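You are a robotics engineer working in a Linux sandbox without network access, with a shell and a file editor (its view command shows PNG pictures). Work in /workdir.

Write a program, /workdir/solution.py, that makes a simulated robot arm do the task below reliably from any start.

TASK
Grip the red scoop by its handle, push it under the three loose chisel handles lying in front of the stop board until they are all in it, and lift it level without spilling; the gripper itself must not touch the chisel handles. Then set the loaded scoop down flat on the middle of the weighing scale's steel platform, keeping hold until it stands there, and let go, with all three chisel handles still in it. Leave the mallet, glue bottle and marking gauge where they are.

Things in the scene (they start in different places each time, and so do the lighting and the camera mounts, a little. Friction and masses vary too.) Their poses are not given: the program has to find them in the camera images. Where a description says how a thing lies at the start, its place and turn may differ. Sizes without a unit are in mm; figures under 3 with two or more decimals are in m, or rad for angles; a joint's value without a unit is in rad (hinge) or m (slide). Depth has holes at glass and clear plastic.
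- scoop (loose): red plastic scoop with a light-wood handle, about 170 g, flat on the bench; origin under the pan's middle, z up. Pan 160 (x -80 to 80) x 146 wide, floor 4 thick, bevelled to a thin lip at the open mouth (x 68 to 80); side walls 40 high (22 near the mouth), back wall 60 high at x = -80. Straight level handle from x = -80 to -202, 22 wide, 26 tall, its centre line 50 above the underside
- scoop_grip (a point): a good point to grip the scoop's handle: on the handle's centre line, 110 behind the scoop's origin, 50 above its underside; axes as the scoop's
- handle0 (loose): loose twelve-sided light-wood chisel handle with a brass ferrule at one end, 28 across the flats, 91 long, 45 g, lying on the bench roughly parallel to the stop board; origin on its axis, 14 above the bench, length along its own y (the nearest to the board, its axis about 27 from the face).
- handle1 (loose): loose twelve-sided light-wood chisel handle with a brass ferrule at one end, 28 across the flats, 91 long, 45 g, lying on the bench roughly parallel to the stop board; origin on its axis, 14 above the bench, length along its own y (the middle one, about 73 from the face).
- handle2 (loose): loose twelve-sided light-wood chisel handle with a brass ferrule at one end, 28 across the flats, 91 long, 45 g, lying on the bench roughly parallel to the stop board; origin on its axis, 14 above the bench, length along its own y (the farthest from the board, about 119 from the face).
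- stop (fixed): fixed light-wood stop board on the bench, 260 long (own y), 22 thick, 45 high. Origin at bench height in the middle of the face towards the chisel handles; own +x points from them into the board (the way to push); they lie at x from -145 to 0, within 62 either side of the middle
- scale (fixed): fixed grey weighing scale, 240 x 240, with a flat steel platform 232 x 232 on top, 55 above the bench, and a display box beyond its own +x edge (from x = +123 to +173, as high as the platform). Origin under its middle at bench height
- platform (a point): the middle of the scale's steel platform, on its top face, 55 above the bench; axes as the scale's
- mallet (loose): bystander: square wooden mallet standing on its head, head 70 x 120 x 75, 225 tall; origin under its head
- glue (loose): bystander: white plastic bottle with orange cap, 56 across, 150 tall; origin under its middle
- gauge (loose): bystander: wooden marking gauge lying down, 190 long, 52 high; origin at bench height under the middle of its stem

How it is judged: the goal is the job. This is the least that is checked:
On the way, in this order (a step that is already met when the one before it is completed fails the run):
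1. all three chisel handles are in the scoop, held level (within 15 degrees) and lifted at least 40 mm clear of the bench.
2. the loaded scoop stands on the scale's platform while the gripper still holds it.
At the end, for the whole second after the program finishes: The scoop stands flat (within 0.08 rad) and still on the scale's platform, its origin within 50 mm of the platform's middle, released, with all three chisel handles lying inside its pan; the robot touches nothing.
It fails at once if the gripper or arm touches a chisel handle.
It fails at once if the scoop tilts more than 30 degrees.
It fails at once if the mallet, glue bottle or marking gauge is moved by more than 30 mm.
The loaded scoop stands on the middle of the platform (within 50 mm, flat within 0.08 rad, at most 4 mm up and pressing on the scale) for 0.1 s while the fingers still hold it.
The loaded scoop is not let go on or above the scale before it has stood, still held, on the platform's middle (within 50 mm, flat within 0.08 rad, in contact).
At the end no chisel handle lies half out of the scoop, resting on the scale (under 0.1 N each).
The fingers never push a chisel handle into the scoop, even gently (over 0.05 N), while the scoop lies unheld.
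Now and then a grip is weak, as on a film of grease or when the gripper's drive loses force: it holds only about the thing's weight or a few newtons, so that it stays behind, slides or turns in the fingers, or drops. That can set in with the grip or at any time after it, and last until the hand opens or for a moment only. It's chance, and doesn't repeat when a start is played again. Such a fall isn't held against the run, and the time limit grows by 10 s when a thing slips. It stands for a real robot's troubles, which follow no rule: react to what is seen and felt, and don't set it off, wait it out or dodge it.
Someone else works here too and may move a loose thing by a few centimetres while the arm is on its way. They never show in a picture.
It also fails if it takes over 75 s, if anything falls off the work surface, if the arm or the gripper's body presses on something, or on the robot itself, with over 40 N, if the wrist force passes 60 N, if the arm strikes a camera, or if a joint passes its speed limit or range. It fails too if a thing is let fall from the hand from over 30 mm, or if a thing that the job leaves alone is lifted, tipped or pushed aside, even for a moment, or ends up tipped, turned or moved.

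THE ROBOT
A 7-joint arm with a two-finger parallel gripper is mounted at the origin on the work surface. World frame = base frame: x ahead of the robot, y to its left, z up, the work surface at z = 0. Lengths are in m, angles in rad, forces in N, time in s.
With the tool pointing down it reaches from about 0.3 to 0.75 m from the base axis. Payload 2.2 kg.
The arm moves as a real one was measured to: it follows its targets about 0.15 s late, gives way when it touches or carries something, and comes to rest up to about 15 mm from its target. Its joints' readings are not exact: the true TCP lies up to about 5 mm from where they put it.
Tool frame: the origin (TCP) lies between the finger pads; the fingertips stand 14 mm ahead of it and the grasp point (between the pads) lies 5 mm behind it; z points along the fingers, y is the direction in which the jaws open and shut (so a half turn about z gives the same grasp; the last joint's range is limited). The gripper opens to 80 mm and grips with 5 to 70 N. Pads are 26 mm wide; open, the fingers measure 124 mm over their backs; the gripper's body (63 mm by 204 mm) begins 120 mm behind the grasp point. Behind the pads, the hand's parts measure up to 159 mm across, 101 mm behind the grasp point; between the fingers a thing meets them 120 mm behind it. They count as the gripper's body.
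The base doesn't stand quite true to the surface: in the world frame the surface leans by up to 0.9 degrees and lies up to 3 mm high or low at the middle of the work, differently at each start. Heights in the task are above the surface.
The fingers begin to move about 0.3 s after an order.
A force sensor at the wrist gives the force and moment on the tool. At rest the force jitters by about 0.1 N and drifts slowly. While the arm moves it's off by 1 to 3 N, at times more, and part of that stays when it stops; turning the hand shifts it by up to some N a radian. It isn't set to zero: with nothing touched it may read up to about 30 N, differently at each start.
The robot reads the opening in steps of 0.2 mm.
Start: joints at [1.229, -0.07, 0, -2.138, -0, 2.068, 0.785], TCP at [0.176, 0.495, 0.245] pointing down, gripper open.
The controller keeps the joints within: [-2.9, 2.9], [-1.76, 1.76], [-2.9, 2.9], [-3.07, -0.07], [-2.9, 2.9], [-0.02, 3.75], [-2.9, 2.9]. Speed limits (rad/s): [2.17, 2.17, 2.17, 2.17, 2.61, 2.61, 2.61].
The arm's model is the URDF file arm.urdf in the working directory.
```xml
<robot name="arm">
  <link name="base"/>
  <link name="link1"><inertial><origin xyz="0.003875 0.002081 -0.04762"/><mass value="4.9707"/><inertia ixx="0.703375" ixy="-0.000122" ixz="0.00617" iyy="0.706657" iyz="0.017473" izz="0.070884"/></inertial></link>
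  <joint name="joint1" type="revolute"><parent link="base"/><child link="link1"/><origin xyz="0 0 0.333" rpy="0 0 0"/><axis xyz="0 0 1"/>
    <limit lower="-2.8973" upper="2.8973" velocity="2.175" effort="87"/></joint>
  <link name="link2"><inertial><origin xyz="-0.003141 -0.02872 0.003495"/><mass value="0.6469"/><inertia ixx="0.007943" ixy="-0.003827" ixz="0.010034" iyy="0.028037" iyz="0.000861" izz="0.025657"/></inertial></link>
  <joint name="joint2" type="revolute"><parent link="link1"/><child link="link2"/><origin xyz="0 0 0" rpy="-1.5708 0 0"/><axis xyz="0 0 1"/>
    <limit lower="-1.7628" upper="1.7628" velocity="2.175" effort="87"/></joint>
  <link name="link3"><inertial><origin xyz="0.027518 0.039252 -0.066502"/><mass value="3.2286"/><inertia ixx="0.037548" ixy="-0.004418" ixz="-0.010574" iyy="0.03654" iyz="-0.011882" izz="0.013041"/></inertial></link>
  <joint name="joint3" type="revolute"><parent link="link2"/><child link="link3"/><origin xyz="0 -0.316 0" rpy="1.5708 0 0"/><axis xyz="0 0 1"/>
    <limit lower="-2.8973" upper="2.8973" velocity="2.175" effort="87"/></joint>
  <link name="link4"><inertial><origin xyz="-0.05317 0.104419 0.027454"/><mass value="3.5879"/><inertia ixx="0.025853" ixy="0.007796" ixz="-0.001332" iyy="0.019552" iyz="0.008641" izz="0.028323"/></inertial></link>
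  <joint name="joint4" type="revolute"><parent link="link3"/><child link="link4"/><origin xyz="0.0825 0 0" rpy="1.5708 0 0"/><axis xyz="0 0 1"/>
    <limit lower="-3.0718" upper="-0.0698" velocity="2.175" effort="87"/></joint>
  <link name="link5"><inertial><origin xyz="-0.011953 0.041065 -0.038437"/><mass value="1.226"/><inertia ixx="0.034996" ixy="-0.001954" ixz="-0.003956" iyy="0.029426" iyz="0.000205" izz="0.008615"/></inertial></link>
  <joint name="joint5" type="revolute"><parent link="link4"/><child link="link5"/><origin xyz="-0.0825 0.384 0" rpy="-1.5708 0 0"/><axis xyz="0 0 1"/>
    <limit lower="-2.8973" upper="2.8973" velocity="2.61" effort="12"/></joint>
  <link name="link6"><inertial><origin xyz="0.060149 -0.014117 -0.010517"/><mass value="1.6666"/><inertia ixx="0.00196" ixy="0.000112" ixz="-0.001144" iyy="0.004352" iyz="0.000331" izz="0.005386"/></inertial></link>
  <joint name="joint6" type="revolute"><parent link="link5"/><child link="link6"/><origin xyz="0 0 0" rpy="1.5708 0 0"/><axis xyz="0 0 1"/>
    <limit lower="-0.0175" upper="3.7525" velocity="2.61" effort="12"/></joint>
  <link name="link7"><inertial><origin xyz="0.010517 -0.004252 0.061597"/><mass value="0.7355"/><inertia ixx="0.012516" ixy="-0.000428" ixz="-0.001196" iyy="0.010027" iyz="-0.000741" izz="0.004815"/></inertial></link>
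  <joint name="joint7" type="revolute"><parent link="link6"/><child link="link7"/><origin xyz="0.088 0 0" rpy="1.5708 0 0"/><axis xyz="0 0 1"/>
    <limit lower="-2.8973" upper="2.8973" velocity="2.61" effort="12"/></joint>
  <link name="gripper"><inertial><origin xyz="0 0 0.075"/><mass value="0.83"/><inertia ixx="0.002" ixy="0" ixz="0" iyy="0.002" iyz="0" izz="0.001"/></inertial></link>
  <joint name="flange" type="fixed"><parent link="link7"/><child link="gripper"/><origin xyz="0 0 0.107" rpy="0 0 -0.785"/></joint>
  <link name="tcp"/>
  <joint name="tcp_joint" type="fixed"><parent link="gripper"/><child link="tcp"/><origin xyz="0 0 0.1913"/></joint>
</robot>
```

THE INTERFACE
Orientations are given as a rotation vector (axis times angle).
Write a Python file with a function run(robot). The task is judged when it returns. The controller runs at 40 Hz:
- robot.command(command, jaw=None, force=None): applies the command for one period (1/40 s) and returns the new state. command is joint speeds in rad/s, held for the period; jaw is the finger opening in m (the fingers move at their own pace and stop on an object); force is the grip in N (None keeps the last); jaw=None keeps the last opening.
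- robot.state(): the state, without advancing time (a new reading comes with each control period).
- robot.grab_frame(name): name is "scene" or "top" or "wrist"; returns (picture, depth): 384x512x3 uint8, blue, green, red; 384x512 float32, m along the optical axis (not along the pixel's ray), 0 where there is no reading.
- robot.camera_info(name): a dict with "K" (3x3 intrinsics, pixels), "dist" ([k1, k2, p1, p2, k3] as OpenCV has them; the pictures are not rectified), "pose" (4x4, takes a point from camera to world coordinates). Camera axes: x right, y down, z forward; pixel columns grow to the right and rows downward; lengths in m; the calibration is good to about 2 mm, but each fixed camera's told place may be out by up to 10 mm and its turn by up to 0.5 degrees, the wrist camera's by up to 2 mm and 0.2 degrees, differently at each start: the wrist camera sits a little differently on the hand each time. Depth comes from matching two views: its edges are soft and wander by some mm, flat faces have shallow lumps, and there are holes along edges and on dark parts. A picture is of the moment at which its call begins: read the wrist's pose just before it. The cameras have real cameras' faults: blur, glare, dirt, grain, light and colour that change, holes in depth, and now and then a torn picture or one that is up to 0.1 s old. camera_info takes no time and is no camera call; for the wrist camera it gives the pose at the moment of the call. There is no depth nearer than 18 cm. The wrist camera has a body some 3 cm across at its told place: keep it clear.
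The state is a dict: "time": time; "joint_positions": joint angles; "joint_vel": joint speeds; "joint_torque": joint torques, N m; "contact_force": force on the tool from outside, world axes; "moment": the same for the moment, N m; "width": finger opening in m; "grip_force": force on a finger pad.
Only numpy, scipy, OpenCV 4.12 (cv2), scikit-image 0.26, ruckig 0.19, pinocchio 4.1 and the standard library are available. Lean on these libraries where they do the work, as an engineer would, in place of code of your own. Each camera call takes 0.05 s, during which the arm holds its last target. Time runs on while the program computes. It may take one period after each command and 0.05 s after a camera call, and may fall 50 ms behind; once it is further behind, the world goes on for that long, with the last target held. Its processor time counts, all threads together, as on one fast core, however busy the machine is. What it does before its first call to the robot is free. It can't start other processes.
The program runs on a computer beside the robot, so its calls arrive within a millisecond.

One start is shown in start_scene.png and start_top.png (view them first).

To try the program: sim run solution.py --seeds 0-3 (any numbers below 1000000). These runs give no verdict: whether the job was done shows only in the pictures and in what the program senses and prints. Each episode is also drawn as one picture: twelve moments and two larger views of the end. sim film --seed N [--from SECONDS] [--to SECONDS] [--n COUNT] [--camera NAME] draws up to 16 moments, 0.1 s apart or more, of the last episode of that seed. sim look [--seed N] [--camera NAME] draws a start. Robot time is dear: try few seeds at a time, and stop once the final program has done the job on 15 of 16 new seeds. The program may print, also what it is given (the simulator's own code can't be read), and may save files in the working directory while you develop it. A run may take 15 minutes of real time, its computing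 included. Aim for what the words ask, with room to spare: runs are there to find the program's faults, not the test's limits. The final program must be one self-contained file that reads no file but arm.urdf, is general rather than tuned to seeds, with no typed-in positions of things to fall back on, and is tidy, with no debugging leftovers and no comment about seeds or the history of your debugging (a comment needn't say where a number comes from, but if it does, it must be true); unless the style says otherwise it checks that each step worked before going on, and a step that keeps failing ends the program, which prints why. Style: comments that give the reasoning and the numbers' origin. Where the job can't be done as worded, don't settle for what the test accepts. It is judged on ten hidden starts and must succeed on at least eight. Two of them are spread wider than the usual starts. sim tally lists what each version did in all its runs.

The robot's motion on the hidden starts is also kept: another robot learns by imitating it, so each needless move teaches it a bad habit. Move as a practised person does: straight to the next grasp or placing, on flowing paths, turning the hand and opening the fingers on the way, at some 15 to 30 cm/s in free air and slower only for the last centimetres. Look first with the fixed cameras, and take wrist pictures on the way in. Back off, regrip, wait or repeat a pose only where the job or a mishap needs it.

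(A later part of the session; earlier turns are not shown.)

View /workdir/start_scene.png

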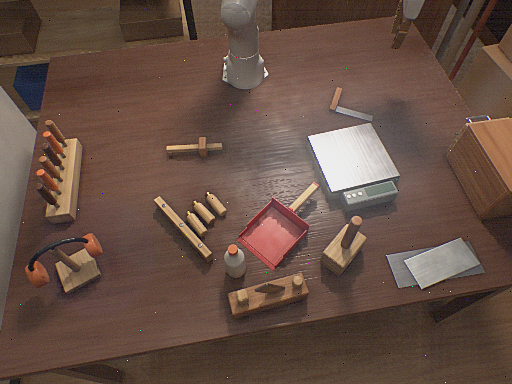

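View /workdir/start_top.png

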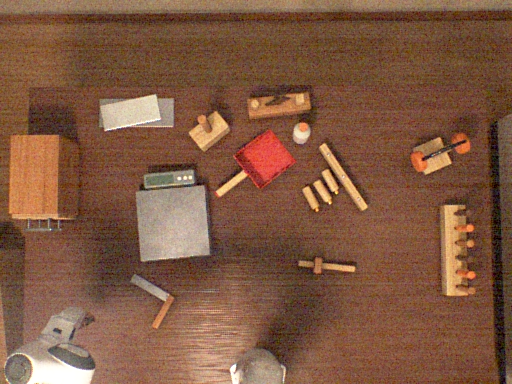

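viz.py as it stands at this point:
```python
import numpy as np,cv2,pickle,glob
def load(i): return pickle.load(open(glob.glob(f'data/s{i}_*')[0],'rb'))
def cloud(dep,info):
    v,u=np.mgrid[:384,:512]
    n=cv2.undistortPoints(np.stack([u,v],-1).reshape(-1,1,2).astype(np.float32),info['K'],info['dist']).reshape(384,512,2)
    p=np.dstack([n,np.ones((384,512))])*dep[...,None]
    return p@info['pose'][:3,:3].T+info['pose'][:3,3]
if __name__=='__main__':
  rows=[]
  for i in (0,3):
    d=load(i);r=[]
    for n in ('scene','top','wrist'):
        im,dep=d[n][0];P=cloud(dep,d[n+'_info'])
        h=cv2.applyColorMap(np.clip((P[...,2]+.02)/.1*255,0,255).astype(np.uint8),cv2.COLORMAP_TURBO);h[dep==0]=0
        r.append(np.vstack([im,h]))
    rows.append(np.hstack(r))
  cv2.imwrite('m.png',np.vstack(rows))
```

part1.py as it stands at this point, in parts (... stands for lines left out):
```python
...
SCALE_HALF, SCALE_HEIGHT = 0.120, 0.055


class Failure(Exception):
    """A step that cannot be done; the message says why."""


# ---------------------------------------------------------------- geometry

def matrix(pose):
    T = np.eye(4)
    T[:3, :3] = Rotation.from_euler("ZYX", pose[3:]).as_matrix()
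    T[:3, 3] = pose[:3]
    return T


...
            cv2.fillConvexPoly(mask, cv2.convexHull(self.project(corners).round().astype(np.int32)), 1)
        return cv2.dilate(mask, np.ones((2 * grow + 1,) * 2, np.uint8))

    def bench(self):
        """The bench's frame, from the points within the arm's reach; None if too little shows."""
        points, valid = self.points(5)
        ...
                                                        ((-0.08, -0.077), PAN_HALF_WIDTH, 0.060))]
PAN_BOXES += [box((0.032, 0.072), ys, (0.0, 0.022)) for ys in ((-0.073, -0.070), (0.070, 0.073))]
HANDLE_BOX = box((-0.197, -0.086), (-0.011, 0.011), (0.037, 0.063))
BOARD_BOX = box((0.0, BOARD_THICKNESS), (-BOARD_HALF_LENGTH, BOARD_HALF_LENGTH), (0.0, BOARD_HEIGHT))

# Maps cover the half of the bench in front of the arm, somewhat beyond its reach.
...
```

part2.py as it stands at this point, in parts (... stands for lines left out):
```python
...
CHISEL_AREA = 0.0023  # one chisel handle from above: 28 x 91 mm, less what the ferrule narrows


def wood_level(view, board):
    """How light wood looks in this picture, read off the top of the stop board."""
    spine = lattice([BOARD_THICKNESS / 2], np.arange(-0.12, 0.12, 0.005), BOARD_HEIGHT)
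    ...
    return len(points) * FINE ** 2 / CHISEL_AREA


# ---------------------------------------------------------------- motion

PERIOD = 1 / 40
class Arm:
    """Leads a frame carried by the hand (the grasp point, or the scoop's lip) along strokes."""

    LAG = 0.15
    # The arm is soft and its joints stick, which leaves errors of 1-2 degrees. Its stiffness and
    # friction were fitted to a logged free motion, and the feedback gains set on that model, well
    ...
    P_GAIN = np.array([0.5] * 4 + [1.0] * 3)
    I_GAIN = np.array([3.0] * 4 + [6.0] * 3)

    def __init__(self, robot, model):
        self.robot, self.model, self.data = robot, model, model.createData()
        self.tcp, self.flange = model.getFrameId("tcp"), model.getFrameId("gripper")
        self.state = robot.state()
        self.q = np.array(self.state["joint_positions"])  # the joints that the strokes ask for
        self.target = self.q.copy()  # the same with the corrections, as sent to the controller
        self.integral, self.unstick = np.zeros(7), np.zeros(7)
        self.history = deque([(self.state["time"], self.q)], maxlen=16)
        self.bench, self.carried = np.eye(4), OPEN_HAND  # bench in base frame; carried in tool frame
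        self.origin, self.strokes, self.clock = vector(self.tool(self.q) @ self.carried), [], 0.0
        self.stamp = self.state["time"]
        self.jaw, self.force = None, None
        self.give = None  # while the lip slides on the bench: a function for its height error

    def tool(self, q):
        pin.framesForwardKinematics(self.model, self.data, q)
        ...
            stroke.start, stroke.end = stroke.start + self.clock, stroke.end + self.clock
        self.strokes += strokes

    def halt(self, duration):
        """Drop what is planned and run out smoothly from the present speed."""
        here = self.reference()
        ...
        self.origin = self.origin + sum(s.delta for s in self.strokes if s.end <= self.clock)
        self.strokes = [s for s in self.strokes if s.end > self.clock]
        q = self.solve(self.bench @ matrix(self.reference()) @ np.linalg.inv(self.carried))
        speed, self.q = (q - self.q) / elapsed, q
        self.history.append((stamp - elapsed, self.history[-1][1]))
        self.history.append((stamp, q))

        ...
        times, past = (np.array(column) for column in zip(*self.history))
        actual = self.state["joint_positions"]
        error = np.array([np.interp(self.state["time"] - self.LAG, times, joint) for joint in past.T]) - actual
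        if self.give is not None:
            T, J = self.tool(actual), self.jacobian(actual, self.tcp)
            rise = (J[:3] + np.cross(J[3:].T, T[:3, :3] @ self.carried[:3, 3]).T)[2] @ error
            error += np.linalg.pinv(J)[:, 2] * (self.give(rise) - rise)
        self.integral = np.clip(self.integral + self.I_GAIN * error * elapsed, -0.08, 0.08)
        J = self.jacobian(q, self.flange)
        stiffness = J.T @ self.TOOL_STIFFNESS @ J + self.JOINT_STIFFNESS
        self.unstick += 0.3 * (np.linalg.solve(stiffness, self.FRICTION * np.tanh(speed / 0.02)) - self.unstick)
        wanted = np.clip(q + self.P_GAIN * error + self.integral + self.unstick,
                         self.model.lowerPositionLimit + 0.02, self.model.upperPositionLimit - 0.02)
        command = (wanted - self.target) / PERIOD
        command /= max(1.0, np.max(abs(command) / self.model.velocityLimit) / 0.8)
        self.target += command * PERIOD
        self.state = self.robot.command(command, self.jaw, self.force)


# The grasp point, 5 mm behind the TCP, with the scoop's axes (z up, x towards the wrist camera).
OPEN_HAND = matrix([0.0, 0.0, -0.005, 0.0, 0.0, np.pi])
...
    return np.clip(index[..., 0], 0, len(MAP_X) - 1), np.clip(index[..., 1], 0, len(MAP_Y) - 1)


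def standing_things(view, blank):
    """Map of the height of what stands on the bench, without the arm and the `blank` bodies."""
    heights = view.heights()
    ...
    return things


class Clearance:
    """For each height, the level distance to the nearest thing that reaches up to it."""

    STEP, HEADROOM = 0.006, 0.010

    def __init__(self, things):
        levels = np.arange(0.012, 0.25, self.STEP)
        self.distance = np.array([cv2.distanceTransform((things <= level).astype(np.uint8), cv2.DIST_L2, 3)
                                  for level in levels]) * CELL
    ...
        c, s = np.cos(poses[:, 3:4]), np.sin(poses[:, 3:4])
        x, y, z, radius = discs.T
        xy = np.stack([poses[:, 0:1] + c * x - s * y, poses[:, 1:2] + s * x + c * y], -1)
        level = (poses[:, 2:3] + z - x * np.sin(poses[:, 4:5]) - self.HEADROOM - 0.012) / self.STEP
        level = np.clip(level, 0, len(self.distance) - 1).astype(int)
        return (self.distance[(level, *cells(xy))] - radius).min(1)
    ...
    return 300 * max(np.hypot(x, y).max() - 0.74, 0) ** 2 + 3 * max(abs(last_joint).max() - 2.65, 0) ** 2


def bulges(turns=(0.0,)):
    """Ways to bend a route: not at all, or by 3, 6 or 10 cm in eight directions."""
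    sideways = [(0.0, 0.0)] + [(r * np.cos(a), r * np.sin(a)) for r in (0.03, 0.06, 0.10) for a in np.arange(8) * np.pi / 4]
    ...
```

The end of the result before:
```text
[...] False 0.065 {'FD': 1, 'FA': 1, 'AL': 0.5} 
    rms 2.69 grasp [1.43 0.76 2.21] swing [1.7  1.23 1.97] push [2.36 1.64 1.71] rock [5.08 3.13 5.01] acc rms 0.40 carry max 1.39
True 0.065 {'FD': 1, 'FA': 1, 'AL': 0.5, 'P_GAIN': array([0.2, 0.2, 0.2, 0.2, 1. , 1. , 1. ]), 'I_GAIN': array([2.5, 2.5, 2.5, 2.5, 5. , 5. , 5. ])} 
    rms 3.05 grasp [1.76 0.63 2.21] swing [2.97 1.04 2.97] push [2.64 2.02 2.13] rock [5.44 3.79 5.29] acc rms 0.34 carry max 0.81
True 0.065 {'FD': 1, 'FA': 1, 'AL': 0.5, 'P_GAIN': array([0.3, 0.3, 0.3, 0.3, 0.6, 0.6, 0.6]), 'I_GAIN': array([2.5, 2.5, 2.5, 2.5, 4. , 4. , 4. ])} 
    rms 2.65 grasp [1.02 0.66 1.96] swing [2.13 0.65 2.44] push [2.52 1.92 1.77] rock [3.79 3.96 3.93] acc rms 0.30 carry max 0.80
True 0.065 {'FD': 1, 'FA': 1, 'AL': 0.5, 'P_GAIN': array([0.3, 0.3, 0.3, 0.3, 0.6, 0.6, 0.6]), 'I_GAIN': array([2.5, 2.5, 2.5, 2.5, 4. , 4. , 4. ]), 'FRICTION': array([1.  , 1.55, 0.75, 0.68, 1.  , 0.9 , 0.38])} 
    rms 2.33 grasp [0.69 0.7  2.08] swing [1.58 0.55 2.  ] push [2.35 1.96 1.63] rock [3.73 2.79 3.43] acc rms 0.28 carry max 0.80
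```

```bash
cd /workdir; python3 - <<'E'
s=open('part1.py').read()
s=s.replace('''class Failure(Exception):
    """A step that cannot be done; the message says why."""
''','''class Failure(Exception):
    """A step that cannot be done; the message says why."""


class Slip(Exception):
    """The scoop has moved in the fingers, or the grip has gone weak."""


class Missed(Exception):
    """Chisel handles are still, or again, on the bench."""
''')
s=s.replace('''    def bench(self):''','''    def arm(self):
        """Mask of the arm in a fixed camera: all that is taller than the mallet, with its soft edge."""
        return cv2.dilate((self.heights() > 0.26).astype(np.uint8), np.ones((13, 13), np.uint8))

    def fingers(self):
        """Mask of the fingers in the wrist camera: too near for depth, and in the lower part."""
        mask = (self.depth < 0.185).astype(np.uint8)
        mask[:205] = 0
        return mask

    def bench(self):''')
s=s.replace('''BOARD_BOX = box(''','''SCOOP_HULLS = [box((-0.085, 0.08), (-0.078, 0.078), (0.0, 0.045)), box((-0.085, -0.07), (-0.078, 0.078), (0.0, 0.06)),
               box((-0.21, -0.08), (-0.016, 0.016), (0.02, 0.063))]
BOARD_BOX = box(''')
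open('part1.py','w').write(s)

s=open('part2.py').read()
a=s.index('def wood_level');b=s.index('# ---------------------------------------------------------------- motion')
s=s[:a]+'''def grown(mask, distance):
    size = 2 * round(distance / FINE) + 1
    return cv2.dilate(mask.astype(np.uint8), np.ones((size, size), np.uint8)) > 0


def find_chisels(view, board, behind, aside, hidden=None, things=None):
    """Chisel handles on the bench before the board, as patches of points in the board's frame.

    Depth tells where something low lies; colour, whose edges are much sharper, gives its outline.
    Handles that touch each other make one patch. `hidden` masks the picture and `things` the map.
    """
    B = matrix(board)
    grid = lattice(np.arange(-behind, -0.007, FINE), np.arange(-aside, aside, FINE), CHISEL_RADIUS + 0.004)
    on_bench = apply(B, grid)
    uv = view.project(on_bench)
    wood, heights = sample(view.wood, uv), cv2.blur(sample(view.heights(), uv), (5, 5))
    spine = lattice([BOARD_THICKNESS / 2], np.arange(-0.12, 0.12, 0.005), BOARD_HEIGHT)
    board_wood = np.median(sample(view.wood, view.project(apply(B, spine))))
    other = grown(heights > 0.058, 0.012)
    if hidden is not None:
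        other |= sample(hidden, uv) > 0
    if things is not None:
        other |= grown(things[cells(on_bench)] > 0, 0.008)
    low = (heights > 0.011) & (heights < 0.036) & ~other
    near = grown(low, 0.012) & ~other
    count, groups = cv2.connectedComponents(near.astype(np.uint8))
    mask = np.zeros(wood.shape, bool)
    for k in np.flatnonzero(np.bincount(groups[low], minlength=count) * FINE ** 2 > 0.25 * CHISEL_AREA):
        group = groups == k
        around = grown(group, 0.016) & (heights < 0.008) & ~other
        if around.any():
            dark, bright = np.median(wood[around]), np.percentile(wood[group & low], 80)
            if bright - dark > max(0.4 * (board_wood - dark), 10):
                mask |= group & (wood > dark + 0.38 * (bright - dark))
    mask = cv2.morphologyEx(mask.astype(np.uint8), cv2.MORPH_OPEN, np.ones((3, 3), np.uint8))
    _, labels, stats, _ = cv2.connectedComponentsWithStats(mask, connectivity=4)
    return [grid[labels == k] for k in np.flatnonzero(stats[:, cv2.CC_STAT_AREA] * FINE ** 2 > 0.35 * CHISEL_AREA) if k]


def how_many(patches):
    return sum(len(patch) for patch in patches) * FINE ** 2 / CHISEL_AREA


def count_in_pan(view, T):
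    """Chisel handles in the back of the pan at T, from the wrist camera: the area that is not
    red and is raised off the floor (or so near that it has no depth)."""
    uv = view.project(apply(T, lattice(np.arange(-0.076, 0.02, FINE), np.arange(-0.066, 0.066, FINE), 0.022)))
    depth = sample(view.depth, uv)
    above = apply(np.linalg.inv(T) @ view.pose, sample(view.rays, uv) * depth[..., None])[..., 2]
    return ((above > 0.014) & (sample(view.red, uv) < 0.2)).sum() * FINE ** 2 / CHISEL_AREA


def fit_held_scoop(view):
    """The scoop's pose from a wrist picture whose frame is where the scoop should be, or None."""
    fingers = view.fingers()
    # If it is not where it should be, it will have turned lip down about the fingers.
    for dip, reaches in [(0.0, (0.012, 0.004))] + [(d, (0.03, 0.015, 0.008, 0.004)) for d in (0.15, 0.35, 0.0, -0.15)]:
        start = vector(GRIP @ matrix(flat(pitch=dip)) @ np.linalg.inv(GRIP))
        pose, share = fit_scoop(view, start, reaches, (0, 1, 2, 3, 4), fingers, handle=False)
        if share > 0.65:
            break
    else:
        return None
    # The outline gives the pitch to about a degree; a bare floor's depth gives it much better.
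    points, valid = view.points(4)
    points = apply(np.linalg.inv(matrix(pose)), points) - [0, 0, PAN_FLOOR]
    floor = points[valid & (abs(points[..., :2]) < [0.06, 0.055]).all(-1)]
    if len(floor) > 800 and np.mean(abs(floor[:, 2]) < 0.006) > 0.95:
        plane = fit_plane(floor, (0.006, 0.002, 0.001))
        if plane is not None:
            pose = fit_scoop(view, vector(matrix(pose) @ plane_frame(plane)), (0.004,), hidden=fingers, handle=False)[0]
    return pose


'''+s[b:]
a=s.index('    LAG = 0.15');b=s.index('    def __init__(self, robot, model):')
s=s[:a]+'''    # The arm is soft and its joints stick, which leaves errors of 1-2 degrees. This model of its
    # controller and friction was matched to logged motions, and the gains were set on the model,
    # well short of where it rings; the light wrist joints can take more gain than the others.
    LAG, DEAD_TIME = 0.15, 0.065
    TOOL_STIFFNESS, JOINT_STIFFNESS = np.diag([750.0, 750, 750, 15, 15, 15]), np.diag([40.0, 30, 50, 25, 35, 25, 10])
    TOOL_DAMPING, JOINT_DAMPING = np.diag([37.0, 37, 37, 2, 2, 2]), np.diag([4.0, 6, 5, 5, 3, 2, 1])
    FRICTION = np.array([1.0, 1.5, 0.75, 0.68, 0.95, 0.88, 0.37])
    P_GAIN = np.array([0.3] * 4 + [0.6] * 3)
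    I_GAIN = np.array([2.5] * 4 + [4.0] * 3)

'''+s[b:]
s=s.replace("self.integral, self.unstick = np.zeros(7), np.zeros(7)","self.speed, self.integral, self.ahead = np.zeros(7), np.zeros(7), np.zeros(7)")
s=s.replace("        self.give = None  # while the lip slides on the bench: a function for its height error\n","")
s=s.replace("""        speed, self.q = (q - self.q) / elapsed, q
""","""        speed = (q - self.q) / elapsed
        acceleration, self.speed, self.q = (speed - self.speed) / elapsed, speed, q
""")
a=s.index("        if self.give is not None");b=s.index("        command = (wanted")
s=s[:a]+'''        self.integral = np.clip(self.integral + self.I_GAIN * error * elapsed, -0.08, 0.08)

        # Leading the target by what inertia, damping and friction will take gives every joint the
        # same lag, so that the hand keeps to its path.
        J = self.jacobian(q, self.flange)
        torque = (pin.crba(self.model, self.data, q) @ acceleration + self.FRICTION * np.tanh(speed / 0.02)
                  + (J.T @ self.TOOL_DAMPING @ J + self.JOINT_DAMPING) @ speed)
        ahead = np.linalg.solve(J.T @ self.TOOL_STIFFNESS @ J + self.JOINT_STIFFNESS, torque)
        self.ahead += 0.5 * (ahead - (self.LAG - self.DEAD_TIME) * speed - self.ahead)
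        wanted = np.clip(q + self.ahead + self.P_GAIN * error + self.integral,
                         self.model.lowerPositionLimit + 0.02, self.model.upperPositionLimit - 0.02)
'''+s[b:]
s=s.replace('''    def halt(self, duration):''','''    def head_for(self, pose, duration, delay=0.0):
        """Add the stroke that makes the motion end at this pose."""
        self.add(Stroke(delay, duration, pose - self.goal()))

    def halt(self, duration):''')
a=s.index("def standing_things");b=s.index("class Clearance")
s=s[:a]+'''def standing_things(view, blank, lowest):
    """Points on what stands on the bench, without the arm and the `blank` bodies."""
    points, valid = view.points()
    points[..., 2] = view.heights()
    return points[valid & (points[..., 2] > lowest) & (view.arm() == 0) & (view.cover(blank, 3) == 0)]


def height_map(points):
    heights = np.zeros((len(MAP_X), len(MAP_Y)), np.float32)
    np.maximum.at(heights, cells(points), points[:, 2].astype(np.float32))
    return heights


'''+s[b:]
s=s.replace("    def __init__(self, things):\n        levels = np.arange(0.012, 0.25, self.STEP)","    def __init__(self, things):\n        levels = np.arange(self.LOWEST, max(things.max(), self.LOWEST) + 2 * self.STEP, self.STEP)")
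s=s.replace("STEP, HEADROOM = 0.006, 0.010","LOWEST, STEP, HEADROOM = 0.012, 0.006, 0.010").replace("self.HEADROOM - 0.012)","self.HEADROOM - self.LOWEST)")
a=s.index("def bulges")
s=s[:a]+'''# Ways to bend a route: not at all, or by 3, 6 or 10 cm in eight directions.
BULGES = [flat()] + [flat(r * np.cos(a), r * np.sin(a)) for r in (0.03, 0.06, 0.10) for a in np.arange(8) * np.pi / 4]


def best_route(start, options, build, risk):
    """The strokes with the least effort plus risk, of options given as (effort, arguments of `build`).
    They are tried in order of effort, so in open space the first one settles it."""
    best, least = None, np.inf
    for effort, *arguments in sorted(options, key=lambda option: option[0]):
        if effort >= least - 0.003:
            break
        strokes = build(*arguments)
        cost = effort + risk(along(start, strokes, np.linspace(0.1, max(s.end for s in strokes), 28)))
        if cost < least:
            best, least = strokes, cost
    return best
'''
open('part2.py','w').write(s)
E
cat > part3.py <<'E'


# ---------------------------------------------------------------- the job

LEVEL = np.array([1, 1, 0, 1, 1, 1])  # all of a pose but its height
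HOVER = 0.075  # above the grip point: the fingertips then clear the scoop's handle by 43 mm
OPENING = 0.062  # 20 mm to spare on each side of the scoop's handle
GRIP_FORCE = 65.0  # the load hangs far ahead of the pads, which must hold its moment by friction
# Pushing, the lip is 3 degrees down and aimed 4 mm into the bench. The pads give way like a
# spring, so it stays down with a few newtons while the heel stays clear.
DIP, PRESS = np.radians(3.0), 0.004
# The last chisel handle gets only 2 mm past the bevel, and a twelve-sided handle starts to roll at
# 15 degrees. So the scoop is rocked back a little more than that while it is still down at the
# bench (at this lip height its own handle clears the bench by 11 mm), then carried nearly level.
ROCK, ROCK_HEIGHT, CRADLE = np.radians(-19.0), 0.068, np.radians(-4.0)
CARRY_HEIGHT = SCALE_HEIGHT + 0.018 - 2 * PAN_HALF_LENGTH * np.sin(CRADLE)  # the heel 18 mm above the platform


class Job:
    def __init__(self, robot, model):
        self.robot = robot
        self.cameras = {name: robot.camera_info(name) for name in ("top", "scene", "wrist")}
        self.rays = {name: pixel_rays(info) for name, info in self.cameras.items()}
        self.arm = Arm(robot, model)
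        self.forces, self.moments = deque(maxlen=40), deque(maxlen=20)
        self.calibrated = False  # the fixed cameras have been tied to the hand
        self.held = False  # the fingers are shut on the scoop
        self.watching = False  # signs of a slip interrupt the job
        self.pushing_began = self.pushed = self.seated = False

    # ------------------------------------------------------------ time and senses

    def step(self, lead=0.0):
        self.arm.tick(lead)
        state, hand = self.arm.state, self.arm.hand()
        self.forces.append(np.array(state["contact_force"]))
        # The scoop's moment about the jaws' axis. It is taken about the point, 137 mm below the
        # sensor, where in a logged carry the hand's own inertia cancelled.
        self.moments.append((np.cross(0.137 * hand[:3, 2], state["contact_force"]) - state["moment"]) @ hand[:3, 1])
        if self.watching and (state["width"] < 0.012 or state["grip_force"] < 0.3 * GRIP_FORCE):
            raise Slip("the grip went weak or empty")

    def force(self, samples=3):
        return np.mean(list(self.forces)[-samples:], axis=0)

    def wait(self, duration):
        end = self.arm.clock + duration
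        while self.arm.clock < end:
            self.step()

    def run_out(self, remaining=0.0):
        self.wait(self.arm.remaining() - remaining)

    def look(self, name):
        if self.arm.strokes:  # the target stands still during the call, so it is sent to the gap's middle
            self.step(lead=PERIOD)
        self.arm.state = self.robot.state()
        info = self.cameras[name]
        if name == "wrist":
            info = dict(info, pose=np.linalg.inv(self.arm.bench) @ self.robot.camera_info(name)["pose"])
        return View(*self.robot.grab_frame(name), info, self.rays[name])

    def own_bodies(self):
        scoop = self.arm.hand() @ self.arm.carried @ np.linalg.inv(LIP) if self.held else matrix(self.scoop)
        return [apply(self.arm.hand(), HAND_BOX)] + [apply(scoop, hull) for hull in SCOOP_HULLS]

    # ------------------------------------------------------------ finding things

    def survey(self):
        """Find everything with the top camera or, if glare blinds that, with the scene camera."""
        views = {}
        for name in ("top", "scene"):
            for _ in range(3):
                view = self.look(name)
                bench = view.bench()
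                if bench is not None:
                    break
            else:
                raise Failure(f"the {name} camera does not show the bench")
            view.pose = self.cameras[name]["pose"] = np.linalg.inv(bench) @ view.pose
            views[name] = view
            if name == "top":
                self.arm.rebase(bench=bench)
        for tries, name in enumerate(("top", "top", "top", "scene", "scene")):
            view = views[name] = self.look(name) if tries else views[name]
            heights = rectify(view, view.heights(), 0.05)
            self.scoop, self.scale, self.board = find_scoop(view, heights), find_scale(heights), find_board(view, heights)
            # The handles are said to lie within 145 mm of the board and 62 mm of its middle.
            self.chisels = [] if self.board is None else find_chisels(view, self.board, 0.17, 0.085)
            found = {"scoop": self.scoop is not None, "scale": self.scale is not None,
                     "stop board": self.board is not None, "three chisel handles": 2.3 < how_many(self.chisels) < 3.8}
            if all(found.values()):
                break
        else:
            raise Failure("could not find the " + ", the ".join(what for what in found if not found[what]))
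        self.main_camera = name

        # The scene camera keeps the scoop in sight under the hand, so it can tell later whether it
        # has been moved. Both fixed cameras are shifted to agree with the one that found things.
        seen, share = fit_scoop(views["scene"], self.scoop, (0.035, 0.012, 0.006, 0.004), handle=False)
        self.first_scoop, self.scene_error = self.scoop, flat()
        if share > 0.4:
            self.cameras["scene"]["pose"][:2, 3] -= (seen - self.scoop)[:2]
            self.scene_error = flat(yaw=seen[3] - self.scoop[3])
        top = views["top"]
        if name == "scene":
            scale = find_scale(rectify(top, top.heights(), 0.05))
            if scale is not None:
                top.pose[:2, 3] -= (scale - self.scale)[:2]
        loose = [apply(matrix(self.board), patch) for patch in self.chisels]
        self.things = standing_things(top, self.own_bodies() + loose + [apply(matrix(self.board), BOARD_BOX)], 0.016)
        self.map_things()

    def map_things(self):
        # Depth noise would make the platform seem taller than it is known to be.
        points = self.things.copy()
        on_scale = (abs(apply(np.linalg.inv(matrix(self.scale)), points)[:, :2]) < SCALE_HALF + 0.015).all(1)
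        points[on_scale & (points[:, 2] < 0.08), 2] = SCALE_HEIGHT - 0.001
        self.things_map = height_map(points)
        self.clear = Clearance(self.things_map)

    def low_things(self):
        """The board and the loose handles, apart from the rest because the lip has to go close to them."""
        board = lattice(np.arange(0.002, BOARD_THICKNESS, 0.003),
                        np.arange(-BOARD_HALF_LENGTH, BOARD_HALF_LENGTH, 0.003), BOARD_HEIGHT).reshape(-1, 3)
        tops = [patch * [1, 1, 0] + [0, 0, 2 * CHISEL_RADIUS] for patch in self.chisels]
        return Clearance(height_map(apply(matrix(self.board), np.vstack([board] + tops))))

    def calibrate(self):
        """Tie the fixed cameras, which may be 2 cm out, to the hand, by the scoop that both have seen."""
        seen, share = fit_scoop(self.look("scene"), self.scoop, (0.04, 0.015, 0.006, 0.004), handle=False)
        seen = seen - self.scene_error if share > 0.4 else self.first_scoop
        self.calibrated = True
        if np.linalg.norm((self.scoop - seen)[:2]) > 0.035:
            return
        seen[3] = self.scoop[3] - np.clip(self.scoop[3] - seen[3], -0.02, 0.02)  # more is a bad fit
        C = matrix(self.scoop) @ np.linalg.inv(matrix(seen))
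        for name in ("top", "scene"):
            self.cameras[name]["pose"] = C @ self.cameras[name]["pose"]
        self.board, self.scale = vector(C @ matrix(self.board)), vector(C @ matrix(self.scale))
        self.things = apply(C, self.things)
        self.map_things()

    def look_for_chisels(self, name=None):
        """Bring the list of loose chisel handles up to date. Before the first push they can only have
        been nudged, so a look that finds fewer has some hidden from it and is ignored."""
        view = self.look(name or self.main_camera)
        behind, aside = (0.70, 0.24) if self.pushing_began else (0.22, 0.12)
        found = find_chisels(view, self.board, behind, aside, view.arm() | view.cover(self.own_bodies(), 1), self.things_map)
        if self.pushing_began or abs(how_many(found) - how_many(self.chisels)) < 0.4:
            self.chisels = found
        return view

    def support(self, pose):
        """The height of what a scoop at this pose would stand on."""
        offset = (np.linalg.inv(matrix(self.scale)) @ matrix(pose))[:2, 3]
        return SCALE_HEIGHT if abs(offset).max() < SCALE_HALF else 0.0

    # ------------------------------------------------------------ taking the scoop

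    def grasp_pose(self):
        return vector(matrix(self.scoop) @ GRIP)

    def track_scoop(self, reaches, steer=True):
        """Refit the scoop in a wrist picture and bend the motion to it.
        Returns how far its grip point was off (a turn counts at 5 cm), or infinity if it is not seen."""
        arm, view = self.arm, self.look("wrist")
        bench = None if self.calibrated else view.bench()
        if bench is not None and abs(vector(bench)[4:]).max() < 0.025:
            view.pose = np.linalg.inv(bench) @ view.pose
            change = arm.rebase(bench=arm.bench @ bench)
            if steer:
                arm.add(Stroke(0.0, 0.5, -change))
        pose, share = fit_scoop(view, self.scoop, reaches, hidden=view.fingers())
        if share < 0.45:
            return np.inf
        before, self.scoop = self.grasp_pose(), pose
        change = self.grasp_pose() - before
        off = np.linalg.norm(change[:2]) + 0.05 * abs(change[3])
        if steer:
            arm.add(Stroke(0.0, 0.45 + 5 * off, change))
        return off

    def refind_scoop(self):
        """Look for the scoop from afar when the wrist camera has lost it."""
        view = self.look("scene")
        pose = find_scoop(view, rectify(view, view.heights(), 0.05))
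        if pose is not None:
            self.scoop = pose
            self.arm.add(travel(0.0, self.grasp_pose() + flat(z=HOVER) - self.arm.goal(), 0.15, 0.4))
            self.run_out(0.2)

    def reach(self):
        """Bring the open fingers down around the scoop's handle in one curve, steered by wrist pictures."""
        arm = self.arm
        start = arm.goal()
        delta = self.grasp_pose() + flat(z=HOVER) - start

        def route(bulge):
            across = travel(0.0, delta * LEVEL, 0.28, 0.7, bulge)
            return [across, Stroke(0.3 * across.duration, 0.7 * across.duration + 0.1, flat(z=delta[2]))]

        arm.jaw = OPENING
        arm.add(*best_route(start, [(np.linalg.norm(bulge), bulge) for bulge in BULGES], route,
                            lambda way: self.clear.cost(way, HAND_DISCS, 0.05)))
        self.run_out(0.85)
        self.track_scoop((0.06, 0.025, 0.008))
        for tries in range(8):
            self.wait(0.3)
            off = self.track_scoop((0.06, 0.02, 0.006))
            if np.isinf(off) and tries % 2:
                self.refind_scoop()
            if off > 0.012:
                continue
            # Two pictures agree, so the fingers may go down. One more, while the tips are still
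            # above the handle, catches a late nudge.
            arm.add(Stroke(0.0, 1.2, flat(z=-HOVER)))
            self.wait(0.35)
            if not 0.012 < self.track_scoop((0.05, 0.015, 0.005)) < np.inf:
                self.run_out(0.15)
                return
            arm.halt(0.2)
            arm.head_for(self.grasp_pose() + flat(z=HOVER), 0.8)
            self.run_out(0.3)
        raise Failure("the wrist camera could not get a steady fix on the scoop")

    def grip(self):
        """Shut the fingers, and use the time they take for the last looks. True if they hold the handle."""
        arm = self.arm
        arm.jaw, arm.force = 0.0, GRIP_FORCE
        self.wait(0.3)
        self.track_scoop((0.012, 0.004), steer=False)
        if not self.calibrated:
            self.calibrate()
        view = self.look_for_chisels()
        if self.main_camera == "top":  # someone may have moved the taller things too
            fixed = [apply(matrix(self.board), BOARD_BOX)]
            self.things = np.vstack([self.things, standing_things(view, self.own_bodies() + fixed, 0.045)])
            self.map_things()
        for _ in range(50):
            self.step()
            if arm.state["grip_force"] > 0.8 * GRIP_FORCE:
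                break
        # The handle is 22 mm wide and the pads squeeze in by a millimetre or so each.
        if arm.state["grip_force"] < 0.8 * GRIP_FORCE or not 0.014 < arm.state["width"] < 0.028:
            return False
        arm.rebase(carried=np.linalg.inv(arm.hand()) @ matrix(self.scoop) @ LIP)
        self.held = self.watching = True
        return True

    def let_go(self):
        arm = self.arm
        self.held = self.watching = False
        arm.jaw = OPENING
        arm.rebase(carried=OPEN_HAND)
        for _ in range(60):
            self.step()
            if arm.state["width"] > 0.036:
                return
        raise Failure("the fingers do not open")

    def take(self, around_handle):
        """Grip the scoop. After a slip the fingers are usually still around its handle."""
        arm = self.arm
        for _ in range(3):
            if around_handle and self.track_scoop((0.04, 0.015, 0.005), steer=False) < 0.06 \
                    and abs((np.linalg.inv(matrix(self.grasp_pose())) @ matrix(arm.goal()))[1, 3]) < 0.015:
                arm.head_for(self.grasp_pose(), 0.6 + 1.5 * abs(arm.goal()[4]))
                self.run_out(0.15)
            else:
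                if around_handle:
                    arm.head_for(arm.goal() * [1, 1, 0, 1, 0, 0] + flat(z=self.grasp_pose()[2] + HOVER), 0.9)
                    self.run_out(0.2)
                self.reach()
            if self.grip():
                return
            print("The fingers did not get a firm hold of the handle; trying again.")
            self.let_go()
            around_handle = True
        raise Failure("three grips in a row did not hold")

    def check_hold(self, adopt=False):
        """Check in a wrist picture that the scoop sits in the hand as it did, and return the number
        of chisel handles in the back of the pan. With `adopt`, take up the pose that is seen."""
        arm = self.arm
        for _ in range(2):  # a torn picture gets a second chance
            view = self.look("wrist")
            view.pose = LIP @ np.linalg.inv(arm.hand() @ arm.carried) @ view.pose
            pose = fit_held_scoop(view)
            if pose is not None:
                break
        else:
            if self.watching:
                raise Slip("the scoop is not seen in the hand")
            return None
        # Under load the pads alone let it turn by up to 2 degrees.
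        slid = np.linalg.norm(apply(matrix(pose), GRIP_POINT) - GRIP_POINT)
        if self.watching and (slid > 0.008 or abs(pose[3:]).max() > np.radians(4)):
            raise Slip(f"the scoop slid {1000 * slid:.0f} mm and turned {np.degrees(abs(pose[3:]).max()):.0f} degrees")
        if adopt:
            change = arm.rebase(carried=arm.carried @ np.linalg.inv(LIP) @ matrix(pose) @ LIP)
            if arm.strokes:
                arm.add(Stroke(0.0, 0.5 + 2 * abs(change[4]), -change))
        return count_in_pan(view, matrix(pose))

    # ------------------------------------------------------------ scooping

    def push_line(self, turn):
        """Lip poses at the start and the end of a push that starts turned by `turn`."""
        B = matrix(self.board)
        if self.chisels:
            # All of them as a rule; after a spill, as many as fit the mouth side by side.
            groups = [np.vstack(group) for n in (3, 2, 1) for group in itertools.combinations(self.chisels, n)]
            points = max(groups, key=lambda group: (np.ptp(group[:, 1]) < 0.134, len(group)))
            middle = (points[:, 1].min() + points[:, 1].max()) / 2
            back = (points[:, 0] + (points[:, 1] - middle) * np.tan(turn)).min() - 0.016
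        else:  # a push that was interrupted goes on from where the lip is
            back, middle = apply(np.linalg.inv(B), self.arm.goal()[:3])[:2]
            back = min(back, -0.005)
        backed = BOARD_HALF_LENGTH - CHISEL_LENGTH / 2  # farther out a handle would miss the board
        return (vector(B @ matrix(flat(back, middle, -PRESS, turn, DIP))),
                vector(B @ matrix(flat(0.0, np.clip(middle, -backed, backed), -PRESS, 0.0, DIP))))

    def entry_turn(self):
        """Square to the board, unless coming in at an angle keeps the hand clear of a bystander."""
        def cost(turn):
            entry, finish = self.push_line(turn)
            s = np.linspace(0, 1, 12)[:, None]
            way = entry + (finish - entry) * np.where([0, 0, 0, 1, 0, 0], np.minimum(s / 0.75, 1), s)
            return self.clear.cost(way, LOADED_DISCS, 0.025) + strain(way, 0.19) + 0.15 * abs(turn)

        return min(np.radians([0, 5, -5, 10, -10, 15, -15, 20, -20]), key=cost)

    def swing(self):
        """Take the scoop in a low arc to just behind the chisel handles. Returns the push's end pose."""
        arm, turn = self.arm, self.entry_turn()
        start, (entry, finish) = arm.goal(), self.push_line(turn)
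        delta = entry - start
        if np.linalg.norm(delta[:3]) < 0.03 and abs(delta[3]) < 0.15:
            arm.add(Stroke(0.0, 0.6, delta))
            return finish

        def route(height, bulge):
            up = Stroke(0.0, 0.45 + 6 * abs(height - start[2]), flat(z=height - start[2]))
            over = travel(0.45 * up.duration, delta * LEVEL, 0.2, 0.55, bulge)
            return [up, over, Stroke(over.end - 0.3 - 2 * height, 0.6 + 7 * height, flat(z=entry[2] - height))]

        # High enough to leave the bench, to pass over the chisel handles, or over the scale.
        low = self.low_things()
        options = [(height + 0.7 * np.linalg.norm(bulge), height, bulge)
                   for height in (0.02, 0.046, 0.075) for bulge in BULGES]
        strokes = best_route(start, options, route, lambda way: self.clear.cost(way, LOADED_DISCS, 0.03)
                             + 4 * low.cost(way, LOADED_DISCS, 0.008) + strain(way, 0.19))
        arm.add(*strokes)
        self.wait(0.7)
        self.check_hold(adopt=True)
        self.wait(strokes[2].start - arm.clock - 0.15)
        planned = self.chisels
        self.look_for_chisels()
        if how_many(self.chisels) < how_many(planned) - 0.4:
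            self.chisels = planned
        again, finish_again = self.push_line(turn)
        if np.linalg.norm((again - entry)[:2]) > 0.005:
            arm.add(Stroke(0.0, 0.5 + 4 * np.linalg.norm((again - entry)[:2]), again - entry))
            finish = finish_again
        self.wait(0.2)
        self.check_hold(adopt=True)
        return finish

    def push(self):
        """Slide the lip under the chisel handles until it is felt to meet the board."""
        arm = self.arm
        self.pushed = self.seated = False
        finish = self.swing()
        self.run_out(0.2)
        free = self.force(10)
        self.pushing_began = True
        delta = finish - arm.goal()
        forward = flat(np.cos(finish[3]), np.sin(finish[3]))
        # Brisk to 2 cm short of the board, then slowly to 12 mm past where it is thought to be.
        creep = min(0.02, delta[:2] @ forward[:2])
        brisk = travel(0.1, delta * [1, 1, 0, 0, 0, 0] - creep * forward, 0.12, 0.4)
        arm.add(brisk, Stroke(0.1, 0.85 * brisk.duration, delta * [0, 0, 1, 1, 1, 1]),
                travel(brisk.end - 0.4, (creep + 0.012) * forward, 0.035, 0.4))
        end = arm.clock + arm.remaining() + 0.4
        while arm.clock < end:
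            self.step()
            force, short = self.force(2) - free, (finish - arm.measured())[:2] @ forward[:2]
            # Wedging a handle up takes about 3 N, so the nearer the board, the less it takes to stop.
            if -force[:2] @ forward[:2] > np.interp(short, (0.004, 0.014), (6.5, 20.0)):
                break
            if force[2] > 18:
                raise Slip("the scoop pressed hard on the bench")
        arm.halt(0.1)
        arm.add(Stroke(0.0, 0.35, forward * ((arm.measured() - arm.goal())[:2] @ forward[:2])))
        self.chisels, self.pushed = [], True
        if short > 0.014:
            self.pushed = False
            self.check_hold()
            arm.add(Stroke(0.0, 0.8, flat(z=0.012) - 0.04 * forward))
            self.run_out()
            self.look_for_chisels()
            raise Missed(f"the push jammed {1000 * short:.0f} mm short of the board")

    def rock(self):
        """Raise the lip along the board's face, so that the handles roll to the back of the pan."""
        arm = self.arm
        here = arm.goal()
        lift = self.support(vector(matrix(here) @ np.linalg.inv(LIP))) + ROCK_HEIGHT
        arm.head_for(flat(here[0], here[1], lift, here[3], ROCK), 1.1)
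        self.wait(0.75)
        pushed, self.pushed = self.pushed, False  # after a slip here, handles may be half out again
        self.check_hold()
        self.pushed = pushed
        self.run_out(0.05)
        self.seated = True

    # ------------------------------------------------------------ delivering

    def check_load(self):
        count = self.check_hold()
        if count is not None and count < 2.5:
            for name in ("top", "scene"):
                self.look_for_chisels(name)
                if self.chisels:
                    raise Missed("a chisel handle lies on the bench")

    def carry_on(self, remaining):
        """Run the strokes, and look whenever the load's moment drops suddenly (it is about 0.25 N m)."""
        self.moments.clear()
        while self.arm.remaining() > remaining:
            self.step()
            moments = list(self.moments)
            if len(moments) > 10 and np.mean(moments[:-6]) - np.mean(moments[-4:]) > 0.17:
                self.check_hold()
                self.moments.clear()

    def carry(self):
        """Lift the scoop level and take it over the middle of the platform."""
        arm = self.arm
        start = arm.goal()
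        # The scoop may stand any way round, so the hand turns about as the arm swings.
        swing = np.arctan2(self.scale[1], self.scale[0]) - np.arctan2(start[1], start[0])

        def route(turn, bulge):
            place = vector(matrix(flat(*self.scale[:2], 0.0, start[3] + turn)) @ LIP)
            up = Stroke(0.0, 1.1, (flat(z=CARRY_HEIGHT, pitch=CRADLE) - start) * [0, 0, 1, 0, 1, 1])
            return [up, travel(0.3, (place - start) * [1, 1, 0, 1, 0, 0], 0.25, 0.8, bulge)]

        options = [(0.03 * abs(part - 0.6) + 0.7 * np.linalg.norm(bulge), part * swing, bulge)
                   for part in (0.0, 0.3, 0.6, 0.9, 1.2) for bulge in BULGES]
        arm.add(*best_route(start, options, route,
                            lambda way: self.clear.cost(way, LOADED_DISCS, 0.035) + strain(way, 0.19)))
        if arm.remaining() > 2.2:
            self.wait(1.25)
            self.check_load()
        self.carry_on(0.75)
        self.check_load()

    def lower(self, height, delay=0.0):
        """Level the scoop and lower it until what is at `height` takes its weight."""
        arm = self.arm
        free, goal = self.force(30), arm.goal()
        above = flat(goal[0], goal[1], height + 0.005, goal[3])
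        arm.head_for(above, 0.6 + 12 * abs(goal[2] - above[2]) + abs(goal[4]), delay)
        arm.add(travel(arm.remaining() - 0.3, flat(z=-0.012), 0.02, 0.3))
        end = arm.clock + arm.remaining() + 0.2
        while arm.clock < end:
            self.step()
            # The loaded scoop weighs 3 N. Higher up, only a plain collision stops the hand.
            if (self.force() - free)[2] > (3.0 if arm.measured()[2] < height + 0.005 else 15.0):
                break
        arm.halt(0.1)
        arm.add(Stroke(0.0, 0.25, flat(z=arm.measured()[2] - 0.001 - arm.goal()[2])))
        self.run_out()

    def standing_pose(self):
        """The scoop's pose, as the hand and a wrist picture give it."""
        self.check_hold(adopt=True)
        return vector(matrix(self.arm.measured()) @ np.linalg.inv(LIP))

    def place(self):
        """Stand the scoop on the platform, and let go only once it is seen to stand there."""
        arm = self.arm
        self.watching = False  # from here on a slip can only drop it the last bit onto the platform
        for tries in range(3):
            self.lower(SCALE_HEIGHT, max(arm.remaining() - 0.5, 0.0))
            if arm.state["width"] < 0.012:
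                raise Slip("the scoop slid out of the fingers")
            self.scoop = self.standing_pose()
            off = (self.scale - self.scoop) * [1, 1, 0, 0, 0, 0]
            # Stricter than the task's 50 mm and 0.08 rad; the height is known to some 4 mm.
            if np.linalg.norm(off) < 0.03 and abs(self.scoop[4:]).max() < 0.05 and self.scoop[2] < SCALE_HEIGHT + 0.006:
                break
            arm.add(travel(0.0, off + flat(z=0.008), 0.1, 0.4))
            self.run_out(0.5)
        else:
            raise Failure("the scoop does not come to stand flat on the platform's middle")
        self.let_go()
        arm.head_for(arm.goal() * [1, 1, 1, 1, 0, 0] + flat(z=HOVER), 0.9)
        self.run_out()
        self.wait(0.15)

    def report(self):
        view = self.look("wrist")
        pose, share = fit_scoop(view, self.scoop * [1, 1, 0, 1, 0, 0] + flat(z=SCALE_HEIGHT), (0.02, 0.006),
                                hidden=view.fingers())
        count, off = count_in_pan(view, matrix(pose)), 1000 * np.linalg.norm((pose - self.scale)[:2])
        if share > 0.45 and count > 2.5:
            print(f"Done: the scoop stands {off:.0f} mm from the platform's middle with three chisel handles in it.")
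        else:
            print(f"The scoop is on the scale, but the last picture confirms only {count:.1f} chisel handles in it.")

    # ------------------------------------------------------------ mishaps

    def recover(self):
        """After a slip: stop, see how the scoop hangs, and stand it on the bench to grip it afresh."""
        arm = self.arm
        self.watching = False
        arm.halt(0.3)
        self.run_out()
        self.wait(0.1)
        self.scoop = self.standing_pose()
        if arm.state["width"] > 0.012:
            self.look_for_chisels()
            if self.pushed and not self.chisels and np.linalg.norm((self.scoop - self.scale)[:2]) < 0.2:
                return  # a loaded scoop must not be let go over the scale, and it is nearly there
            self.set_aside()
            self.scoop = self.standing_pose()
        self.scoop = self.scoop * [1, 1, 0, 1, 0, 0] + flat(z=self.support(self.scoop))
        self.let_go()

    def set_aside(self):
        """Stand the scoop on the nearest free patch of bench."""
        arm, low = self.arm, self.low_things()
        here = arm.goal()
        level = here * [1, 1, 0, 1, 0, 0]
        shifts = itertools.product(np.arange(-0.06, 0.36, 0.02), np.arange(-0.12, 0.13, 0.03))
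        spots = np.array([vector(matrix(level) @ matrix(flat(x, y))) for x, y in shifts])
        cost = (np.linalg.norm(spots - level, axis=1) + 20 * np.maximum(0.015 - self.clear.gaps(spots, LOADED_DISCS), 0))
        if here[2] > 0.01:  # a lip that is already down cannot land on anything
            cost += 20 * np.maximum(0.003 - low.gaps(spots, LOADED_DISCS), 0)
        shift = spots[cost.argmin()] - level
        if np.linalg.norm(shift) > 0.015:
            arm.add(travel(0.0, shift, 0.15, 0.4))
        self.lower(0.0, max(arm.remaining() - 0.3, 0.0))

    def work(self):
        self.survey()
        for mishaps in range(6):
            try:
                if not self.held:
                    self.take(around_handle=mishaps > 0)
                    self.seated = self.seated and self.check_hold() > 2.5
                if self.chisels or not self.pushed:
                    self.push()
                if not self.seated:
                    self.rock()
                self.carry()
                self.place()
                return self.report()
            except Slip as why:
                print(f"Slip: {why}.")
                self.recover()
            except Missed as why:
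                print(f"Scooping again: {why}.")
                self.arm.halt(0.4)
        raise Failure("the scoop kept slipping or missing chisel handles")


def run(robot):
    try:
        Job(robot, pin.buildModelFromUrdf("arm.urdf")).work()
    except Failure as why:
        print(f"Stopped: {why}.")
E
cat part1.py part2.py part3.py > solution.py
cat > t3.py <<'E'
from solution import *
import solution as S
from viz import load
import pickle,time
np.set_printoptions(precision=4,suppress=True,linewidth=200)
class R:
    def __init__(s,d):s.d=d;s.k=0
    def state(s):return s.d['state']
    def camera_info(s,n):return dict(s.d[n+'_info'])
    def grab_frame(s,n):s.k+=1;return s.d[n][s.k//3%2]
m=pin.buildModelFromUrdf('arm.urdf');ims=[]
for i in range(12):
    j=Job(R(load(i)),m);t=time.process_time();j.survey();t=time.process_time()-t
    p=np.vstack(j.chisels);turn=j.entry_turn();e,f=j.push_line(turn);way=e+(f-e)*np.linspace(0,1,12)[:,None]
    print(i,j.main_camera,len(j.chisels),'%.2f'%how_many(j.chisels),np.array([p[:,0].min(),p[:,1].min(),p[:,1].max()]),'turn',np.degrees(turn),j.clear.gaps(way,LOADED_DISCS).min().round(3),j.scene_error[3].round(3),'%.2f'%t,end=' ')
    j.pushing_began=True
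    for n in ('top','scene'):j.look_for_chisels(n);print(len(j.chisels),'%.2f'%how_many(j.chisels),end=' ')
    a=j.arm
    for s in np.linspace(0,1,130):
        a.q=a.solve(a.bench@matrix(j.grasp_pose()*s+(1-s)*a.goal())@np.linalg.inv(OPEN_HAND))
    g=vector(matrix(e)@np.linalg.inv(LIP)@GRIP)
    for s in np.linspace(0,1,60):
        T=a.bench@matrix(g*s+(1-s)*j.grasp_pose())@np.linalg.inv(OPEN_HAND);a.q=a.solve(T)
    print(a.q.round(2),abs(a.tool(a.q)-T).max().round(4))
    ims.append(cv2.applyColorMap(np.clip(j.things_map*1000,0,255).astype('u1'),cv2.COLORMAP_TURBO)[::-1,::-1])
cv2.imwrite('m.png',cv2.resize(np.vstack([np.hstack(ims[k:k+3]) for k in range(0,12,3)]),None,fx=1.7,fy=1.7,interpolation=0))
E
OMP_NUM_THREADS=1 python3 t3.py
```

View /workdir/m.png

```text
0 top 3 2.98 [-0.132 -0.057  0.057] turn 10.0 0.023 0.004 0.83 3 2.98 3 3.27 [ 0.16  0.58 -0.42 -1.79  0.38  2.29  2.16] 0.0
1 top 3 3.03 [-0.134 -0.057  0.053] turn 0.0 0.018 0.006 0.34 3 3.03 4 3.48 [ 0.35  0.12 -0.25 -2.44  0.14  2.52  1.73] 0.0
2 top 3 2.83 [-0.134 -0.041  0.053] turn 0.0 0.028 0.005 0.29 3 2.90 3 3.11 [ 0.36  0.53 -0.36 -1.85  0.34  2.34  2.34] 0.0
3 top 3 2.82 [-0.136 -0.053  0.047] turn 0.0 0.045 0.001 0.39 3 2.85 3 3.19 [ 0.41  0.21 -0.32 -2.37  0.21  2.58  2.37] 0.0
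4 top 3 2.74 [-0.132 -0.043  0.055] turn 14.999999999999998 0.026 0.017 0.29 3 2.74 3 2.61 [ 0.39  0.59 -0.35 -1.79  0.33  2.32  2.25] 0.0
5 top 3 3.01 [-0.136 -0.045  0.061] turn 0.0 0.031 0.018 0.34 3 3.00 4 3.94 [ 0.28  0.59 -0.27 -1.76  0.29  2.31  2.3 ] 0.0
6 top 3 2.82 [-0.136 -0.051  0.057] turn 0.0 0.071 0.017 0.40 3 2.78 3 2.71 [ 0.29  0.42 -0.4  -2.04  0.31  2.39  2.14] 0.0
7 top 3 2.92 [-0.136 -0.045  0.057] turn 5.0 0.021 -0.005 0.40 3 2.93 3 3.18 [ 0.29  0.71 -0.5  -1.62  0.49  2.23  2.37] 0.0
8 top 3 2.69 [-0.13  -0.053  0.043] turn 0.0 0.043 0.013 0.31 4 3.55 3 3.14 [ 0.31  0.03 -0.27 -2.57  0.11  2.6   2.31] 0.0
9 top 3 3.18 [-0.14  -0.045  0.057] turn 0.0 0.014 0.003 0.27 3 3.26 3 2.82 [ 0.41  0.61 -0.39 -1.76  0.36  2.29  2.24] 0.0
10 top 3 3.05 [-0.136 -0.053  0.057] turn 0.0 0.033 0.001 0.41 3 3.07 3 2.92 [ 0.39  0.5  -0.38 -1.96  0.36  2.39  2.2 ] 0.0
11 top 3 3.04 [-0.134 -0.049  0.057] turn 20.0 0.002 0.005 0.40 4 3.25 3 2.55 [ 0.47 -0.01 -0.32 -2.69  0.1   2.68  2.21] 0.0
```

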